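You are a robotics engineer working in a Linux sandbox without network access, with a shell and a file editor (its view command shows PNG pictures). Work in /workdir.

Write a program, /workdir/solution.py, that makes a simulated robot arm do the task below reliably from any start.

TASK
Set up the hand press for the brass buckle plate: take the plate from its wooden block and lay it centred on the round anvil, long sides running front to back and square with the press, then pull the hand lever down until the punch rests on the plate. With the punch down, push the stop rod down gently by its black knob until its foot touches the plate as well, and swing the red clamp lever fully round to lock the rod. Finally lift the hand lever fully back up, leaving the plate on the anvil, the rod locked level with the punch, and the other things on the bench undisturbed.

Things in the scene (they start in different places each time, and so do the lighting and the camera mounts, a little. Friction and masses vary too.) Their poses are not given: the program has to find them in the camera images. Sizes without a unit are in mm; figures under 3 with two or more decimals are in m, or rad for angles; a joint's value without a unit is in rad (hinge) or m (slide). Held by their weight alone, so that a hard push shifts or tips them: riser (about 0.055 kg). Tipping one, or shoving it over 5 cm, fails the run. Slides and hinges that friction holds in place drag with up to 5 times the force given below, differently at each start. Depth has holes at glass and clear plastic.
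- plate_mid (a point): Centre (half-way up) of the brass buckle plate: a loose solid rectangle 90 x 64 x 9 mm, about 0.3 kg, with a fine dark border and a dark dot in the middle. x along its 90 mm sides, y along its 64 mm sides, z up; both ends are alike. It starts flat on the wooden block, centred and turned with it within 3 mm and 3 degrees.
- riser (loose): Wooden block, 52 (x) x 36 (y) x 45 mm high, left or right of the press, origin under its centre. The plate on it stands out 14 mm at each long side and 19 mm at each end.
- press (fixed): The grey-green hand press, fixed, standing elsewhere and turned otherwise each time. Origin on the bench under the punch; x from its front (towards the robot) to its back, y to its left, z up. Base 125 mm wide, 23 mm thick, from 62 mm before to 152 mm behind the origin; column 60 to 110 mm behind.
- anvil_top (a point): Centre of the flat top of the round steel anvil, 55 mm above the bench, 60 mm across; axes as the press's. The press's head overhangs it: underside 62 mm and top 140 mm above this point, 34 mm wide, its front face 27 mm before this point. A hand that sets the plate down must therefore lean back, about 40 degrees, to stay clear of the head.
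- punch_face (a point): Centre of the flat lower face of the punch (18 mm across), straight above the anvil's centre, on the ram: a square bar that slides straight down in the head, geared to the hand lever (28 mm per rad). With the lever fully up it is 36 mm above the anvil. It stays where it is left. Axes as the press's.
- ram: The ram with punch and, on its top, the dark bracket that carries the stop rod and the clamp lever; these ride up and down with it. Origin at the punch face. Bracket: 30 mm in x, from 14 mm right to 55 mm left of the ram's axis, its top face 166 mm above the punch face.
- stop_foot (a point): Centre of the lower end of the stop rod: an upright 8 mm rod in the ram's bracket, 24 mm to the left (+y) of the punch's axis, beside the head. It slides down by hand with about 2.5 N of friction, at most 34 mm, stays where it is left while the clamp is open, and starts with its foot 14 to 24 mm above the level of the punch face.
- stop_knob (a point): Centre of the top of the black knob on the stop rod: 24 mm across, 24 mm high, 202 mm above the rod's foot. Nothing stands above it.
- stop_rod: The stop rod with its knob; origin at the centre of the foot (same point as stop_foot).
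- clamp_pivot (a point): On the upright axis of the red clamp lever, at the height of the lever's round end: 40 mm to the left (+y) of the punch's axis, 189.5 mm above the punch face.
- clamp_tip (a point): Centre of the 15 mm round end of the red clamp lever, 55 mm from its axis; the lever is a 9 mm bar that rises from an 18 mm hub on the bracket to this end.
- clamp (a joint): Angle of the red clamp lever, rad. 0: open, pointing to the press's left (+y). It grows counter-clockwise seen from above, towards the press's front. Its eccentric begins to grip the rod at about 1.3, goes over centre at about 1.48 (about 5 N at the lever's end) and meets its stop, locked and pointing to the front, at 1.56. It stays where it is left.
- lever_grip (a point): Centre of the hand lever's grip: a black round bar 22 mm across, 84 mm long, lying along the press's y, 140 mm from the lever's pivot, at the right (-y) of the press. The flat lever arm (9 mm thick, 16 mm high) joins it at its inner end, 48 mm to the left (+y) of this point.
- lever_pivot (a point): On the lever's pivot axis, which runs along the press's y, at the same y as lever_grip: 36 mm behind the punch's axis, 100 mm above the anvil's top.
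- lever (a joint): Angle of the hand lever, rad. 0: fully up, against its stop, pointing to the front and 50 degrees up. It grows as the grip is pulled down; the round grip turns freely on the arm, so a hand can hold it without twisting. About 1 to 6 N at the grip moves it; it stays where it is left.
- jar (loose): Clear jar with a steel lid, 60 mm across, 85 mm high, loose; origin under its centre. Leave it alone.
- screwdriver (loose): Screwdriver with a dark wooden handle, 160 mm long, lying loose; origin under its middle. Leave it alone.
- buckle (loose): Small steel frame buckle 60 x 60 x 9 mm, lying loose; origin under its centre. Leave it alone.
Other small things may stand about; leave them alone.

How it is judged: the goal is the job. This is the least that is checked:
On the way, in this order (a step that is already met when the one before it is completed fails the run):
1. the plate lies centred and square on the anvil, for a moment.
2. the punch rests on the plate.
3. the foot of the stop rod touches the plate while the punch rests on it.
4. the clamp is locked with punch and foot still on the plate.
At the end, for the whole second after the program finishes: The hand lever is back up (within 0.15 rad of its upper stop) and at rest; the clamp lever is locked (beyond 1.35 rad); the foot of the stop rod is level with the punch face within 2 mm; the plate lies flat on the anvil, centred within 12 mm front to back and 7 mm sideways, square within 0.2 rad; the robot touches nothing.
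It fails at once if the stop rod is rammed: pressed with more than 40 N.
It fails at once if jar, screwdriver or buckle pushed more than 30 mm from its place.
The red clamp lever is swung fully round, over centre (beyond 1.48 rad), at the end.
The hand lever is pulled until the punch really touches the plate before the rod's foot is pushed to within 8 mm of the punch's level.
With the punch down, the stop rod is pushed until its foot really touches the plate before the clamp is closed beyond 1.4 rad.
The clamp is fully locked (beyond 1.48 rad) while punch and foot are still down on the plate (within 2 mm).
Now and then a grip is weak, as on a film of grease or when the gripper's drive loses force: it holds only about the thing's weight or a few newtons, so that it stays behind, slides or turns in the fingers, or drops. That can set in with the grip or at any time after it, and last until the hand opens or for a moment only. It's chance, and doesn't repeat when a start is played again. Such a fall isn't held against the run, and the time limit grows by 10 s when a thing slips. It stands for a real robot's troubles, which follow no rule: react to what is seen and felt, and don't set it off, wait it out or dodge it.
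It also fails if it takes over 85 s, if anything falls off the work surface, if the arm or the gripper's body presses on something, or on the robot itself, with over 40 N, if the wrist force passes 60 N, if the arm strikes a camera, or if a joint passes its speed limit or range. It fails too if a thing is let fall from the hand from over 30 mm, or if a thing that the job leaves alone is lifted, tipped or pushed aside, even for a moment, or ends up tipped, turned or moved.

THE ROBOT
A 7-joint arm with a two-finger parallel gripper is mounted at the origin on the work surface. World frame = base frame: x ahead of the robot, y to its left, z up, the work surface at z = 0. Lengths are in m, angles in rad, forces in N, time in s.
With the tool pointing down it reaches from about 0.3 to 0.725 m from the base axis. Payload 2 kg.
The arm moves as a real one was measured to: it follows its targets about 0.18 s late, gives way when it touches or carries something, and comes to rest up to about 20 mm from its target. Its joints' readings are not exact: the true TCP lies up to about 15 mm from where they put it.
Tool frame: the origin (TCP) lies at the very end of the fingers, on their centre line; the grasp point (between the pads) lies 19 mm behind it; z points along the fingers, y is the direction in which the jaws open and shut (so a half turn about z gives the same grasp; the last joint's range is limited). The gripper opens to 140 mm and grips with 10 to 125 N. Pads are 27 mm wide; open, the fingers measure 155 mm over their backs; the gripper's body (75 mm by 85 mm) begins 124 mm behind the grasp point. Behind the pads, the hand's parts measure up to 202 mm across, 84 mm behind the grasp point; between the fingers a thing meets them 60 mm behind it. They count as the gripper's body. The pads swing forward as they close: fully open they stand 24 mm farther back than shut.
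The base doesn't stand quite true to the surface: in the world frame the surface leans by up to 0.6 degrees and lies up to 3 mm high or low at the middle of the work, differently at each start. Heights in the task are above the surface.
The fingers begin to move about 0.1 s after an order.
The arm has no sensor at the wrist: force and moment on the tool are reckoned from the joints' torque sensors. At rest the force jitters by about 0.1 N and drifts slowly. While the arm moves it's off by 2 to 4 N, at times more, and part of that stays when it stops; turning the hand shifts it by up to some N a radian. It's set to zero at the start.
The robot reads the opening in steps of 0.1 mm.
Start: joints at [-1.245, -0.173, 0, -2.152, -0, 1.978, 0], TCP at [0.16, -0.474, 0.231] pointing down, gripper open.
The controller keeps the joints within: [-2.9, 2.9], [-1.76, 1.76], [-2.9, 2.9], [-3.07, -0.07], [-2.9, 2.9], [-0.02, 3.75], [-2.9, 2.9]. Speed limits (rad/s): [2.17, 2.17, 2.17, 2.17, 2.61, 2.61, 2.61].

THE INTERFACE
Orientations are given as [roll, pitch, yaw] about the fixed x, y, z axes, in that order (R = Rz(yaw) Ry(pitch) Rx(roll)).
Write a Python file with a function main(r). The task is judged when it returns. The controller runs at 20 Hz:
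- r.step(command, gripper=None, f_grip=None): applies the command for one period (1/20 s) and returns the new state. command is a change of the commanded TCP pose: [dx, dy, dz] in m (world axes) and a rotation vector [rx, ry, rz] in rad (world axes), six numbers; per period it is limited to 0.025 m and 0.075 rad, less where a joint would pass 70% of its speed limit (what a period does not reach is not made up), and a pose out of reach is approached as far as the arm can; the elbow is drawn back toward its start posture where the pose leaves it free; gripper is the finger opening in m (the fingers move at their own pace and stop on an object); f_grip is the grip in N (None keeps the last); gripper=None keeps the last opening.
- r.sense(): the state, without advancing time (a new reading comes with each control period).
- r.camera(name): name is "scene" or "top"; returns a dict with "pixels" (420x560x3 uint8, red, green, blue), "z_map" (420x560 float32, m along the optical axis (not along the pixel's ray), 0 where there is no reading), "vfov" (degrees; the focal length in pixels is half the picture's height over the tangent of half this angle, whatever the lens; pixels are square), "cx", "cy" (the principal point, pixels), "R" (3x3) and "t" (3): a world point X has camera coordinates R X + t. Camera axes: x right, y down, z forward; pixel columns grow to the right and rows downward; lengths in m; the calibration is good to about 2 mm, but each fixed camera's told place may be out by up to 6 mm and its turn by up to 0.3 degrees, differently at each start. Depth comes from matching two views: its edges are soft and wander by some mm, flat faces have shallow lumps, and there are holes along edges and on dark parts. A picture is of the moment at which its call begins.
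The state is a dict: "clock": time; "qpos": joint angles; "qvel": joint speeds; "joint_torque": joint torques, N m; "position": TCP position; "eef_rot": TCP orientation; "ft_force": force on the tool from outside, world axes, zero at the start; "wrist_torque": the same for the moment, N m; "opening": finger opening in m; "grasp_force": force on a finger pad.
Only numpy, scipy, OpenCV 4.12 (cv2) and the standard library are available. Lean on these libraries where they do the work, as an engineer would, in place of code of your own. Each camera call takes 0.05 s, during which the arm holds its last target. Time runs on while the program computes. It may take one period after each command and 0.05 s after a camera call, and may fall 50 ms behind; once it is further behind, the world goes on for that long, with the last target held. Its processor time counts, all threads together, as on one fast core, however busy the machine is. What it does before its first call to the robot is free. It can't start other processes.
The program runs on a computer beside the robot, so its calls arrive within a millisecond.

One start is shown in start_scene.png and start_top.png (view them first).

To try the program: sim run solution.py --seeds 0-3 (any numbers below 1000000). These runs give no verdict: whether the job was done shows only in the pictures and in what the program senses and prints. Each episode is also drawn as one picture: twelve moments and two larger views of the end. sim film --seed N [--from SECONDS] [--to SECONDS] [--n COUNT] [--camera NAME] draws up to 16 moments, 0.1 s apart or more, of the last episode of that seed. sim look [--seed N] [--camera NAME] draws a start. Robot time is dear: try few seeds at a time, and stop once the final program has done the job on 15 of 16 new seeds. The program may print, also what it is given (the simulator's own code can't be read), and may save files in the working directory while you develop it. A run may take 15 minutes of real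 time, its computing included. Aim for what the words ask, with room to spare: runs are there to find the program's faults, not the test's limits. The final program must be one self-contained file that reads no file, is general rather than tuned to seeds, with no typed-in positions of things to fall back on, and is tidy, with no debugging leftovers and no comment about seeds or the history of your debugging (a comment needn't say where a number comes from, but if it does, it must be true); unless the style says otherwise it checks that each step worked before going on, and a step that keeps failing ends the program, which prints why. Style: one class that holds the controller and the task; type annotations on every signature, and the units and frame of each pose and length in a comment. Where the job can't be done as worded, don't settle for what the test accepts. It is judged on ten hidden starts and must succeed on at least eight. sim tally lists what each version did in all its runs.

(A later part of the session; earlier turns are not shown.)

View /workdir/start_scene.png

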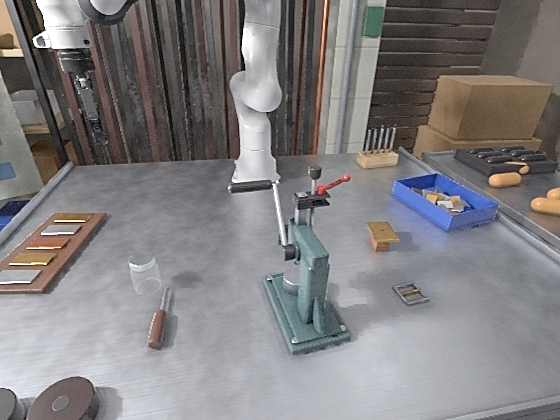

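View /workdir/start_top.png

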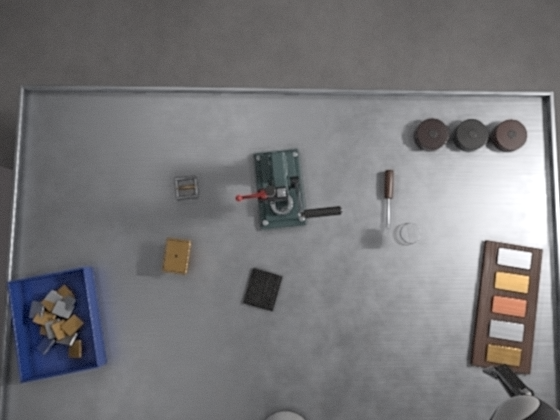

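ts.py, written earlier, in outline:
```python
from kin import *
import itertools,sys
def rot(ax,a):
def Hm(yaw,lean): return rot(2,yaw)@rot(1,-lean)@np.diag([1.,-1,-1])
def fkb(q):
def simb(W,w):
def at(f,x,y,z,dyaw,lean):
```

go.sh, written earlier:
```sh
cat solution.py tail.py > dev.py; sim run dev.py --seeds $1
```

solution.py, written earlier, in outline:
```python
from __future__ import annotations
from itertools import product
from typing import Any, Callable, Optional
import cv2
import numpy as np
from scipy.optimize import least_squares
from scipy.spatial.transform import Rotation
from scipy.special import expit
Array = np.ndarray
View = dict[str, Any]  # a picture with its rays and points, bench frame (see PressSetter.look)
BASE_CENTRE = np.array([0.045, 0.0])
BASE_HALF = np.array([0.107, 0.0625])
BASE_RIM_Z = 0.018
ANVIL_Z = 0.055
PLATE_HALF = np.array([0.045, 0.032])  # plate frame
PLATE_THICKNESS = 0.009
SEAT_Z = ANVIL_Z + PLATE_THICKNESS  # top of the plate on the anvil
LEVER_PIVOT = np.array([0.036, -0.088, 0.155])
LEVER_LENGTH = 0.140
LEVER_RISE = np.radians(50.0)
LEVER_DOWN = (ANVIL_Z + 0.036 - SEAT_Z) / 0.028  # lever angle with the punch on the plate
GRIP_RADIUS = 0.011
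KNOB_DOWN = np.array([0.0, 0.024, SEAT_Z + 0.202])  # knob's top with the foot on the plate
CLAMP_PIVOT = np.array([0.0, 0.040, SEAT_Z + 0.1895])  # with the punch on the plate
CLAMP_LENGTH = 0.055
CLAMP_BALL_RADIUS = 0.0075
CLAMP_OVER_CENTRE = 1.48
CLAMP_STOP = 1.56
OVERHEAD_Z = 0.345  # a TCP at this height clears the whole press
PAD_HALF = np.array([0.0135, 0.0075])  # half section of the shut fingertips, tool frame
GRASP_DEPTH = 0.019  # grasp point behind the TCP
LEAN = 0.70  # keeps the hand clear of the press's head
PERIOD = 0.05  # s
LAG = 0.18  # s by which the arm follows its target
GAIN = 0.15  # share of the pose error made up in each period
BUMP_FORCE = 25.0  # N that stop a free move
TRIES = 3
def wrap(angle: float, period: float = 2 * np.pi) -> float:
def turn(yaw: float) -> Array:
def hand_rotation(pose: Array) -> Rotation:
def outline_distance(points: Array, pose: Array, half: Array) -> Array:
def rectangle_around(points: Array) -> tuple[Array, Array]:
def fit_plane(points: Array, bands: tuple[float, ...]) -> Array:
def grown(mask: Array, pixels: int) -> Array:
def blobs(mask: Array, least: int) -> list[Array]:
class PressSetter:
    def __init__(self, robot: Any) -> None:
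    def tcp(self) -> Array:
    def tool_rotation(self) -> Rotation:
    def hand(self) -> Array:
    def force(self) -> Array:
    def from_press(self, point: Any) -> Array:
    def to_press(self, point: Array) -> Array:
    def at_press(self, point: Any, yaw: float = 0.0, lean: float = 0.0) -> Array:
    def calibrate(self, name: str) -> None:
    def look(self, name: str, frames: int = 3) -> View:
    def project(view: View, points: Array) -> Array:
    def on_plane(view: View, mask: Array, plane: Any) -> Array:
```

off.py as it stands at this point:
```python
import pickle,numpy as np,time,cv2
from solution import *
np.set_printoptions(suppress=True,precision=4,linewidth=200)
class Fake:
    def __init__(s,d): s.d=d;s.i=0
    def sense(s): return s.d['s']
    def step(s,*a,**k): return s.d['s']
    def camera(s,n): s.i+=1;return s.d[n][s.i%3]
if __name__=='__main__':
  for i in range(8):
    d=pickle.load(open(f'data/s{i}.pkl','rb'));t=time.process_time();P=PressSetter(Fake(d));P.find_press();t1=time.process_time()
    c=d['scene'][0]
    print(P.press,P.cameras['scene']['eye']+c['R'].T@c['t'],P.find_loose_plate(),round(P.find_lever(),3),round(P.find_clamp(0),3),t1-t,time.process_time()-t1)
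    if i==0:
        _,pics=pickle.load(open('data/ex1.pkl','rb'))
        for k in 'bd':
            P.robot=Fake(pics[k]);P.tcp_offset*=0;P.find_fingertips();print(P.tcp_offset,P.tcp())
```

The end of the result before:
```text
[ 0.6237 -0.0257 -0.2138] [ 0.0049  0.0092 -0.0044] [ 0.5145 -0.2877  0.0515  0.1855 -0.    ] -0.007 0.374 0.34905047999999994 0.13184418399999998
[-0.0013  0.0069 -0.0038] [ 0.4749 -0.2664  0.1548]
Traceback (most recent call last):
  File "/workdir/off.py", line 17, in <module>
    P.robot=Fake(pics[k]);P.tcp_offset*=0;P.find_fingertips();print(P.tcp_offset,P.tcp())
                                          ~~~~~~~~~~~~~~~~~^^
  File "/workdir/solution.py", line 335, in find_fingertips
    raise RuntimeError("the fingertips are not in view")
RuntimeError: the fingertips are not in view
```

```bash
cd /workdir; sed -i "s/for k in 'bd'/for k in 'b'/" off.py; OMP_NUM_THREADS=1 python3 off.py
```

```text
[ 0.6237 -0.0257 -0.2138] [ 0.0049  0.0092 -0.0044] [ 0.5145 -0.2877  0.0515  0.1855 -0.    ] -0.007 0.374 0.6885129910000001 0.214523362
[-0.0013  0.0069 -0.0038] [ 0.4749 -0.2664  0.1548]
[0.6069 0.0626 0.214 ] [-0.0103  0.0135  0.008 ] [ 0.509  -0.3202  0.0529 -0.0911 -0.    ] -0.004 0.164 0.481509349 0.19828048500000017
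[ 0.605  -0.0253 -0.1742] [0.01   0.0021 0.0049] [ 0.4969 -0.3024  0.0546 -0.2903 -0.    ] -0.005 0.135 0.42155479100000015 0.18228954900000005
[ 0.5886 -0.0345  0.0433] [ 0.0056 -0.0026 -0.0016] [ 0.5301 -0.3255  0.0526 -0.2781 -0.    ] -0.003 0.155 0.39838093799999985 0.24477570199999965
[ 0.6357  0.0062 -0.1919] [-0.0016  0.0043 -0.002 ] [ 0.5382 -0.2997  0.0538 -0.1997 -0.    ] -0.011 0.19 0.4101681999999993 0.1905110960000007
[ 0.6296  0.0372 -0.1056] [-0.0024  0.0062 -0.0014] [ 0.478   0.2888  0.0537 -0.3334 -0.    ] -0.018 0.065 0.4269091490000001 0.18708125800000008
[ 0.6127 -0.0195 -0.0491] [-0.006   0.0016  0.0001] [ 0.5588  0.3002  0.0537 -0.1701 -0.    ] -0.005 0.032 0.4277035549999999 0.1751793629999998
[ 0.6197  0.048  -0.1287] [ 0.0061  0.0002 -0.0022] [ 0.5354 -0.3095  0.0529  0.2662 -0.    ] -0.013 0.229 0.42208489999999976 0.20138753500000028
```

```bash
cd /workdir; bash go.sh 0,5 || bash go.sh 0-0
```

```text
seed 0: ran (9.56 s, 0.06 s of it while the program computed)
  peaks (forces smoothed over 0.04 s; joint_speed as a share of its limit): {'wrist_N': 5.58, 'joint_speed': 0.71}
  printed:
    [0.0] find_press [ 0.624 -0.026 -0.212]
    [0.0] find_loose_plate [ 0.515 -0.288  0.052  0.185 -0.   ]
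    [5.1] find_fingertips [ 1.1  6.7 -1.2]
    [8.3] pick_plate !! the fingers did not close on the plate
    Stopped: the fingers did not close on the plate.
    qmin [-1.25 -0.41 -0.48 -2.74 -0.    1.98 -2.18] qmax [-0.25  0.19  0.05 -2.15  1.45  2.77  0.  ]
    file 624_-26
seed 5: ran (9.5 s)
  peaks (forces smoothed over 0.04 s; joint_speed as a share of its limit): {'wrist_N': 6.02, 'joint_speed': 0.71}
  printed:
    [0.0] find_press [ 0.63   0.038 -0.105]
    [0.0] find_loose_plate [ 0.478  0.289  0.054 -0.334 -0.   ]
    [5.2] find_fingertips [-2.3 -9.2 -7.9]
    [8.2] pick_plate !! the fingers did not close on the plate
    Stopped: the fingers did not close on the plate.
    qmin [-1.25 -0.74 -0.   -2.72 -0.21  1.93 -0.04] qmax [-0.27 -0.16  1.8  -2.15  0.29  2.91  1.54]
    file 630_38
seed 0 drawn, picture: /workdir/pics/film_11_0.png
seed 5 drawn, picture: /workdir/pics/film_11_5.png
2 run
```

```bash
cd /workdir; cat > lg.py <<'E'
import pickle,sys,numpy as np
np.set_printoptions(suppress=True,linewidth=220)
log,pics,ev,press=pickle.load(open(f'data/r_{sys.argv[1]}.pkl','rb'))
from solution import turn
a,b,st=float(sys.argv[2]),float(sys.argv[3]),int(sys.argv[4])
T=turn(press[2]);o=np.r_[press[:2],0]
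for s in [s for s in log if a<=s['clock']<=b][::st]:
    print('%.2f'%s['clock'],np.round((s['hand'][:3]-o)@T*1e3,1),'e',np.round((s['hand'][:3]-s['tgt'][:3])@T*1e3,1),np.round(s['hand'][3:]-s['tgt'][3:],3),'F',np.round(s['ft_force']@T,1),'o %.1f g %.0f'%(s['opening']*1e3,s['grasp_force']),np.round(s['qpos'],2))
E
python3 lg.py 624_-26 5 10 2; python3 lg.py 630_38 0 10 4
```

View /workdir/pics/film_11_0.png

```text
5.11 [ -76.7 -286.9  110.1] e [-1.9  1.5  1.5] [0.    0.002] F [-5.3 -4.7 -4.2] o 0.0 g 0 [-0.5  -0.05 -0.24 -2.51  1.23  2.57 -1.96]
5.21 [ -77.8 -280.1  107. ] e [-2.8  1.6  0.2] [-0.001 -0.001] F [-5.3 -4.7 -4.3] o 0.0 g 0 [-0.5  -0.04 -0.24 -2.51  1.23  2.57 -1.96]
5.31 [ -77.8 -280.   106.7] e [-3.9  1.7  4.9] [-0.001 -0.001] F [-5.2 -4.7 -4.1] o 22.4 g 0 [-0.5  -0.04 -0.23 -2.51  1.24  2.57 -1.97]
5.41 [ -77.2 -279.5  105.8] e [-5.2  2.3 12.6] [-0.001  0.002] F [-5.5 -4.4 -3.4] o 47.3 g 0 [-0.51 -0.04 -0.22 -2.51  1.25  2.57 -1.98]
5.51 [ -75.9 -278.8  102.6] e [-6.3  3.2 20.2] [-0.     0.007] F [-5.3 -4.8 -3.5] o 72.3 g 0 [-0.51 -0.02 -0.22 -2.51  1.28  2.57 -2.01]
5.61 [ -73.9 -278.2   95.6] e [-6.9  4.  24.9] [0.001 0.012] F [-5.5 -4.3 -3.3] o 89.8 g 0 [-0.52  0.01 -0.21 -2.5   1.32  2.57 -2.05]
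5.71 [ -71.4 -277.9   84.8] e [-6.9  4.5 25.1] [0.002 0.013] F [-4.3 -5.1 -4. ] o 90.0 g 0 [-0.53  0.04 -0.2  -2.48  1.36  2.57 -2.09]
5.81 [ -68.6 -278.    71.2] e [-6.1  4.4 20.7] [0.003 0.01 ] F [-5.2 -3.4 -4.5] o 90.0 g 0 [-0.53  0.09 -0.18 -2.46  1.4   2.57 -2.13]
5.91 [ -65.8 -278.6   56.9] e [-4.5  3.9 12.1] [0.002 0.005] F [-4.5 -4.2 -4.3] o 90.0 g 0 [-0.54  0.13 -0.17 -2.44  1.43  2.57 -2.16]
6.01 [ -63.1 -279.6   44.3] e [-2.1  3.   0.7] [ 0.001 -0.001] F [-4.5 -3.8 -4.9] o 90.0 g 0 [-0.55  0.17 -0.16 -2.42  1.44  2.57 -2.18]
6.11 [ -60.9 -280.8   35.8] e [ 0.   1.8 -7.8] [-0.001 -0.007] F [-4.8 -3.6 -5.2] o 90.0 g 0 [-0.56  0.19 -0.16 -2.41  1.45  2.57 -2.18]
6.21 [ -59.1 -282.1   33.1] e [  1.9   0.5 -10.6] [-0.003 -0.008] F [-4.6 -3.7 -4.6] o 90.0 g 0 [-0.56  0.19 -0.15 -2.4   1.45  2.57 -2.18]
6.31 [ -57.2 -283.4   34.7] e [ 3.7 -0.8 -8.9] [-0.002 -0.005] F [-4.6 -3.7 -5. ] o 90.0 g 0 [-0.57  0.19 -0.14 -2.4   1.45  2.57 -2.18]
6.41 [ -55.9 -284.6   37.1] e [ 5.1 -2.  -6.5] [-0.001 -0.002] F [-4.2 -3.7 -4.7] o 90.0 g 0 [-0.58  0.18 -0.14 -2.4   1.45  2.57 -2.18]
6.51 [ -54.5 -286.    40.4] e [ 6.5 -3.4 -3.2] [0.001 0.002] F [-4.8 -4.  -4.3] o 90.0 g 0 [-0.58  0.18 -0.13 -2.4   1.45  2.58 -2.18]
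6.61 [ -52.9 -287.3   44.1] e [ 8.  -4.7  0.5] [0.005 0.005] F [-4.4 -3.8 -4.3] o 90.0 g 0 [-0.59  0.17 -0.13 -2.4   1.45  2.58 -2.18]
6.71 [ -52.6 -287.5   46.8] e [ 8.4 -4.9  3.2] [0.008 0.007] F [-4.6 -3.5 -4.3] o 90.0 g 0 [-0.59  0.16 -0.12 -2.41  1.45  2.59 -2.18]
6.81 [ -54.1 -286.6   47.9] e [ 6.9 -4.   4.3] [0.008 0.007] F [-5.  -3.8 -4.4] o 90.0 g 0 [-0.6   0.16 -0.11 -2.42  1.45  2.59 -2.18]
6.91 [ -56.6 -284.8   47.7] e [ 4.4 -2.2  4.1] [0.006 0.005] F [-5.4 -3.3 -4. ] o 90.0 g 0 [-0.6   0.15 -0.11 -2.43  1.45  2.59 -2.18]
7.01 [ -59.3 -283.1   46.8] e [ 1.7 -0.5  3.2] [0.003 0.003] F [-5.3 -3.8 -4.2] o 90.0 g 0 [-0.6   0.15 -0.1  -2.43  1.45  2.59 -2.18]
7.11 [ -61.4 -281.8   45.7] e [-0.5  0.8  2.1] [0.001 0.001] F [-5.8 -3.5 -4.2] o 90.0 g 0 [-0.61  0.15 -0.1  -2.44  1.45  2.6  -2.18]
7.21 [ -62.8 -281.1   44.7] e [-1.8  1.5  1.1] [-0.002 -0.   ] F [-5.6 -3.4 -4.1] o 90.0 g 0 [-0.61  0.15 -0.1  -2.44  1.45  2.6  -2.18]
7.31 [ -63.3 -280.9   44.3] e [-2.4  1.7  0.7] [-0.003 -0.   ] F [-5.  -3.4 -4.1] o 90.0 g 0 [-0.62  0.15 -0.09 -2.44  1.45  2.6  -2.18]
7.41 [ -63.4 -281.    44.3] e [-2.4  1.6  0.7] [-0.004 -0.   ] F [-5.4 -3.6 -4. ] o 90.0 g 0 [-0.62  0.15 -0.09 -2.44  1.45  2.6  -2.18]
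7.51 [ -63.4 -281.1   44.3] e [-2.4  1.5  0.7] [-0.004  0.   ] F [-5.2 -3.3 -4.2] o 90.0 g 0 [-0.62  0.15 -0.08 -2.44  1.45  2.6  -2.18]
7.61 [ -63.4 -281.2   44.3] e [-2.4  1.4  0.7] [-0.005  0.   ] F [-5.  -3.4 -4.1] o 90.0 g 0 [-0.63  0.15 -0.08 -2.44  1.45  2.6  -2.18]
7.71 [ -63.3 -281.1   44.3] e [-2.4  1.5  0.7] [-0.005  0.   ] F [-5.1 -3.4 -4.1] o 90.0 g 0 [-0.63  0.15 -0.08 -2.44  1.45  2.6  -2.18]
7.81 [ -63.3 -281.1   44.3] e [-2.3  1.5  0.7] [-0.005  0.   ] F [-4.9 -3.4 -4.4] o 90.0 g 0 [-0.63  0.15 -0.07 -2.44  1.45  2.6  -2.18]
7.91 [ -63.2 -281.    44.3] e [-2.3  1.6  0.6] [-0.005  0.   ] F [-4.9 -3.4 -4.2] o 90.0 g 0 [-0.64  0.15 -0.07 -2.44  1.45  2.6  -2.18]
8.01 [ -63.2 -281.    44.2] e [-2.2  1.6  0.6] [-0.005  0.   ] F [-4.9 -3.3 -4.1] o 90.0 g 0 [-0.64  0.15 -0.07 -2.44  1.45  2.6  -2.18]
8.11 [ -63.1 -281.    44.3] e [-2.2  1.6  0.6] [-0.005  0.   ] F [-4.6 -3.2 -4.5] o 80.0 g 0 [-0.64  0.15 -0.06 -2.44  1.45  2.6  -2.18]
8.21 [ -63.2 -282.    44.3] e [-2.2  0.6  0.7] [-0.005 -0.001] F [-4.4 -5.1 -5.5] o 59.6 g 83 [-0.65  0.14 -0.06 -2.44  1.45  2.6  -2.18]
0.60 [-414.3 -555.5  233.6] e [0. 0. 0.] [0. 0.] F [ 0.  -0.  -0.1] o 139.9 g 0 [-1.24 -0.16 -0.   -2.15  0.    1.98  0.  ]
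0.80 [-413.7 -555.1  233.5] e [-11.5 -29.6   0.7] [-0.054 -0.   ] F [-1.3 -2.1  0.1] o 105.2 g 0 [-1.24 -0.17  0.   -2.15  0.    1.98 -0.  ]
1.00 [-396.2 -530.1  228.8] e [-25.  -81.4  -1.9] [-0.135 -0.011] F [-0.6 -3.5  0.7] o 55.2 g 0 [-1.2  -0.22  0.04 -2.22  0.01  1.98 -0.01]
1.20 [-348.2 -448.1  227.6] e [ -18.7 -102.7   -0.2] [-0.16  -0.015] F [ 1.6 -1.5 -0.5] o 5.1 g 0 [-1.08 -0.36  0.12 -2.35  0.05  1.97 -0.03]
1.40 [-309.3 -340.9  232.5] e [ -24.2 -105.7    7.6] [-0.152 -0.006] F [ 0.5 -1.9  0. ] o 0.0 g 0 [-0.93 -0.54  0.2  -2.48  0.12  1.94 -0.04]
1.60 [-285.9 -238.   231.7] e [-39.9 -99.6   9.6] [-0.126  0.013] F [-0.1 -1.8  1.1] o 0.0 g 0 [-0.76 -0.66  0.29 -2.56  0.19  1.93 -0.04]
1.80 [-266.8 -144.3  225.5] e [-46.6 -69.5   5.1] [-0.071  0.018] F [-1.   0.1 -0.3] o 0.0 g 0 [-0.61 -0.68  0.39 -2.57  0.25  1.93  0.01]
2.00 [-251.1  -84.8  218.7] e [-36.6 -25.5  -0.8] [-0.013  0.014] F [-0.9  0.  -0.6] o 0.0 g 0 [-0.53 -0.62  0.44 -2.54  0.26  1.96  0.08]
2.20 [-231.7  -69.5  215.4] e [-18.4 -39.    6.3] [-0.016 -0.054] F [-0.9 -3.3 -0.7] o 0.0 g 0 [-0.51 -0.55  0.44 -2.51  0.26  2.    0.11]
2.40 [-207.3  -45.1  205. ] e [  3.6 -70.4  16.2] [-0.035 -0.13 ] F [ 0.4 -6.4  1.7] o 0.0 g 0 [-0.43 -0.53  0.47 -2.54  0.28  2.14  0.22]
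2.60 [-194.6   37.   182.1] e [ 13.4 -57.   18.3] [-0.025 -0.161] F [ 0.4 -2.6  0.1] o 0.0 g 0 [-0.31 -0.55  0.64 -2.63  0.29  2.37  0.45]
2.80 [-212.6  131.8  153.1] e [ -7.5 -30.1  14. ] [-0.009 -0.154] F [-3.5 -0.  -1. ] o 0.0 g 0 [-0.27 -0.59  0.93 -2.7   0.29  2.58  0.75]
3.00 [-227.   182.   132.6] e [-24.2 -32.9  12.7] [-0.001 -0.123] F [-2.6 -0.9 -2.3] o 0.0 g 0 [-0.36 -0.65  1.22 -2.71  0.24  2.7   0.98]
3.20 [-216.8  202.6  117.9] e [-15.  -36.4   6.7] [ 0.    -0.049] F [-3.8 -1.3 -3.7] o 0.0 g 0 [-0.51 -0.71  1.44 -2.67  0.17  2.76  1.15]
3.40 [-199.4  208.5  115.5] e [  2.4 -30.7   4.4] [0.007 0.008] F [-3.  -2.3 -2.9] o 0.0 g 0 [-0.59 -0.74  1.5  -2.63  0.13  2.77  1.19]
3.60 [-189.5  212.8  121.7] e [ 12.2 -26.4  10.6] [0.006 0.014] F [-2.9 -2.1 -3.4] o 0.0 g 0 [-0.61 -0.72  1.5  -2.61  0.1   2.77  1.2 ]
3.80 [-192.1  223.7  120.4] e [  9.6 -15.6   9.4] [ 0.001 -0.001] F [-2.9 -3.1 -2.9] o 0.0 g 0 [-0.61 -0.69  1.5  -2.6   0.08  2.77  1.22]
4.00 [-198.   233.2  115.4] e [ 3.8 -6.1  4.4] [-0.004 -0.016] F [-3.2 -2.7 -2.4] o 0.0 g 0 [-0.61 -0.66  1.51 -2.6   0.05  2.78  1.26]
4.20 [-204.5  240.2  110. ] e [-2.8  1.  -1.1] [-0.003 -0.019] F [-3.4 -2.7 -2.3] o 0.0 g 0 [-0.61 -0.66  1.53 -2.6   0.02  2.78  1.3 ]
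4.40 [-206.4  242.3  108.6] e [-4.7  3.1 -2.5] [-0.    -0.011] F [-2.8 -2.8 -1.7] o 0.0 g 0 [-0.61 -0.66  1.53 -2.59 -0.01  2.78  1.32]
4.60 [-205.4  241.6  109.3] e [-3.7  2.4 -1.8] [ 0.002 -0.002] F [-3.2 -2.7 -1.8] o 0.0 g 0 [-0.61 -0.66  1.53 -2.59 -0.03  2.78  1.35]
4.80 [-202.7  239.8  110.4] e [-1.   0.5 -0.7] [0.003 0.006] F [-2.5 -2.5 -2.3] o 0.0 g 0 [-0.62 -0.65  1.53 -2.59 -0.06  2.78  1.36]
5.15 [-200.6  238.8  110.9] e [ 1.1 -0.4 -0.2] [0.003 0.01 ] F [-2.9 -1.8 -1.6] o 0.0 g 0 [-0.63 -0.64  1.53 -2.59 -0.09  2.78  1.38]
5.35 [-202.   229.9  102.7] e [-0.6 -0.5  5.5] [0.001 0.003] F [-2.8 -2.1 -1.7] o 22.4 g 0 [-0.63 -0.63  1.53 -2.59 -0.1   2.78  1.39]
5.55 [-200.2  230.4   97.6] e [-4.4 -2.1 20.4] [-0.002  0.002] F [-1.9 -2.7 -1.7] o 72.3 g 0 [-0.67 -0.62  1.57 -2.59 -0.12  2.81  1.42]
5.75 [-195.9  233.4   73.7] e [-6.1 -1.4 17.9] [-0.004 -0.007] F [-1.6 -2.2 -2.4] o 90.0 g 0 [-0.8  -0.62  1.69 -2.57 -0.14  2.86  1.45]
5.95 [-191.3  234.9   48.5] e [-4.2 -0.9  2.5] [-0.006 -0.022] F [-2.3 -1.4 -2.8] o 90.0 g 0 [-0.91 -0.63  1.79 -2.55 -0.15  2.9   1.47]
6.15 [-186.8  234.3   43.1] e [ 0.3 -1.6 -2.9] [-0.005 -0.016] F [-2.3 -1.5 -2. ] o 90.0 g 0 [-0.92 -0.64  1.8  -2.55 -0.15  2.91  1.48]
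6.35 [-186.2  237.7   44.9] e [ 0.9  1.9 -1.1] [-0.001 -0.008] F [-2.2 -1.8 -2.6] o 90.0 g 0 [-0.92 -0.65  1.8  -2.54 -0.16  2.91  1.49]
6.55 [-187.1  240.6   47. ] e [-0.   4.8  1. ] [ 0.002 -0.001] F [-2.5 -0.9 -2.3] o 90.0 g 0 [-0.91 -0.65  1.79 -2.54 -0.17  2.91  1.5 ]
6.75 [-186.3  241.1   49. ] e [0.8 5.3 2.9] [0.003 0.005] F [-1.8 -1.5 -2.4] o 90.0 g 0 [-0.9  -0.65  1.79 -2.54 -0.18  2.91  1.51]
6.95 [-185.4  240.2   49.7] e [1.7 4.4 3.6] [0.002 0.007] F [-1.8 -0.9 -2.5] o 90.0 g 0 [-0.9  -0.65  1.79 -2.54 -0.19  2.91  1.51]
7.15 [-185.7  237.7   48.6] e [1.4 1.9 2.6] [0.001 0.008] F [-2.3 -1.4 -2.8] o 90.0 g 0 [-0.9  -0.65  1.79 -2.55 -0.19  2.91  1.52]
7.35 [-186.2  235.4   47.6] e [ 1.  -0.4  1.5] [0.002 0.009] F [-2.6 -1.6 -3. ] o 90.0 g 0 [-0.9  -0.65  1.79 -2.55 -0.2   2.91  1.53]
7.55 [-186.3  234.8   47.3] e [ 0.8 -1.   1.2] [0.002 0.009] F [-2.7 -1.6 -3.1] o 90.0 g 0 [-0.9  -0.65  1.79 -2.55 -0.2   2.91  1.53]
7.75 [-186.3  234.8   47.3] e [ 0.8 -1.   1.2] [0.002 0.01 ] F [-2.5 -1.6 -3.1] o 90.0 g 0 [-0.9  -0.65  1.79 -2.55 -0.2   2.91  1.53]
7.95 [-186.2  234.8   47.3] e [ 0.9 -1.   1.2] [0.003 0.011] F [-2.9 -1.6 -3.1] o 90.0 g 0 [-0.9  -0.65  1.79 -2.55 -0.21  2.91  1.53]
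8.15 [-186.   234.4   47.2] e [ 1.1 -1.4  1.1] [0.003 0.01 ] F [-2.2 -0.1 -3.2] o 58.8 g 82 [-0.9  -0.65  1.79 -2.55 -0.21  2.91  1.54]
```

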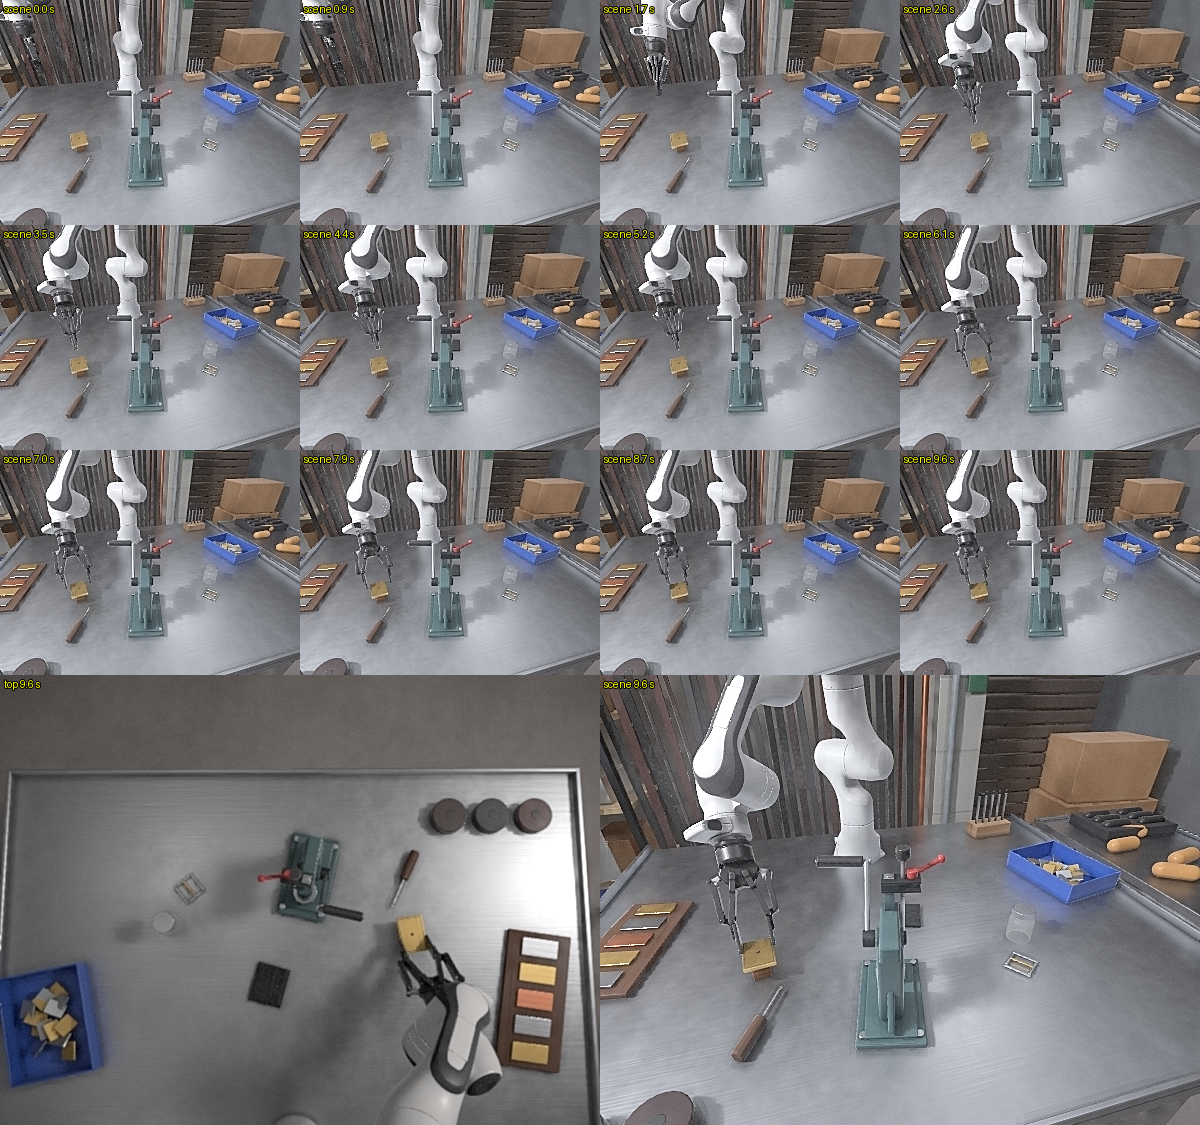

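```bash
cd /workdir; cat > idn.py <<'E'
from ts import *
import glob
from scipy.optimize import least_squares
from scipy.signal import lfilter
np.set_printoptions(suppress=True,precision=4,linewidth=200)
def load():
    runs=[]
    log,_=pickle.load(open('data/ex1.pkl','rb'));log=log[:-45]
    runs.append((np.array([s['cp'] for s in log]),Ro.from_rotvec([s['cR'] for s in log]).as_matrix(),np.array([s['qpos'] for s in log]),np.array([s['position'] for s in log])))
    for f in sorted(glob.glob('data/r_*.pkl')):
        log=pickle.load(open(f,'rb'))[0][:NMAX]
        runs.append((np.array([s['cmd'] for s in log]),None,np.array([s['qpos'] for s in log]),None))
    return runs
NMAX=520
runs=load()
if __name__=='__main__':
    cp,_,_,p=runs[0]
    def lag(x):
        a,b,d=x;y=cp-cp[0];y=lfilter([a],[1,a-1],y,axis=0);y=lfilter([b],[1,b-1],y,axis=0);y=lfilter([1-d,d],[1],y,axis=0);return np.diff(y+cp[0]-p,axis=0).ravel()
    f=least_squares(lag,[.4,.5,.5]);print(f.x,np.std(f.fun),np.std(lag([.217,1,0])))
    cmds=[]
    for c,R,q,_ in runs:
        if R is not None:
            p0,R0,_,_=fk(Q0);P=np.vstack([p0,c]);RR=np.concatenate([R0[None],R]);c=np.c_[np.diff(P,axis=0),Ro.from_matrix(RR[1:]@RR[:-1].transpose(0,2,1)).as_rotvec()]
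        cmds.append(c)
    T=max(map(len,cmds));C_=np.array([np.r_[c,np.zeros((T-len(c),6))] for c in cmds]);QQ=np.array([np.r_[r[2],np.full((T-len(r[2]),7),np.nan)] for r in runs])
    def sim(w,its=2,damp=1e-3,every=False,clip=9,W=np.ones(7)):
        q=np.tile(Q0,(len(runs),1));out=[];qa=q.copy();qb=q.copy()
        for i in range(T):
            p,R,_=fkb(q);c=C_[:,i].copy()
            c[:,:3]/=np.maximum(1,np.linalg.norm(c[:,:3],axis=1)/.025)[:,None];c[:,3:]/=np.maximum(1,np.linalg.norm(c[:,3:],axis=1)/.075)[:,None]
            p=p+c[:,:3];R=Ro.from_rotvec(c[:,3:]).as_matrix()@R;q0=q
            for it in range(its):
                pp,RR,J=fkb(q);dR=R@RR.transpose(0,2,1);e=np.c_[p-pp,.5*(dR[:,2,1]-dR[:,1,2]),.5*(dR[:,0,2]-dR[:,2,0]),.5*(dR[:,1,0]-dR[:,0,1])]
                JW=(J*W).transpose(0,2,1);Ji=JW@np.linalg.inv(J@JW+damp**2*np.eye(6));dq=(Ji@e[...,None])[...,0]
                if it==0 or every: dq+=((np.eye(7)-Ji@J)@(w*np.clip(Q0-q,-clip,clip))[...,None])[...,0]
                q=np.clip(q+dq,LO,HI)
            q=q0+(q-q0)/np.maximum(1,(abs(q-q0)/VM/.035).max(1))[:,None]
            qa+=(q-qa)*.36;qb+=(qa-qb)*.36;out.append(qb.copy())
        E=np.array(out).transpose(1,0,2)-QQ;return E[np.isfinite(E)]
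    m=np.array([0,1,1,1,1,1,0])
    for name,fn,x in [('simple',lambda x:sim(m*x[0]),[.03]),('clip',lambda x:sim(m*x[0],clip=x[1]),[.036,1.2]),('free',lambda x:sim(np.r_[0,x,0]),[.03]*5),('free7',lambda x:sim(x),m*.03),('damp',lambda x:sim(m*x[0],its=4,damp=x[1]),[.03,.03]),('dampfree',lambda x:sim(x[:7],its=4,damp=x[7]),np.r_[m*.03,.03])]:
        f=least_squares(fn,x,max_nfev=10,loss='soft_l1',f_scale=.03);print(name,f.x,np.std(f.fun),flush=True)
E
OMP_NUM_THREADS=1 python3 idn.py
```

```text
[0.5044 0.504  1.9355] 0.00045726231536198403 0.000510627791656558
simple [0.0265] 0.030103273533493225
clip [0.0279 2.1326] 0.02721946524243229
free [ 0.02    0.0305 -0.0129  0.0239  0.021 ] 0.026573185502406466
free7 [-0.0018 -0.0026  0.0342  0.113   0.0353  0.0232 -0.0039] 0.02602583867906808
damp [0.0265 0.0001] 0.030093621195941663
dampfree [-0.0014  0.0018  0.0334  0.0862  0.033   0.0225 -0.0032 -0.0011] 0.026010972638352343
```

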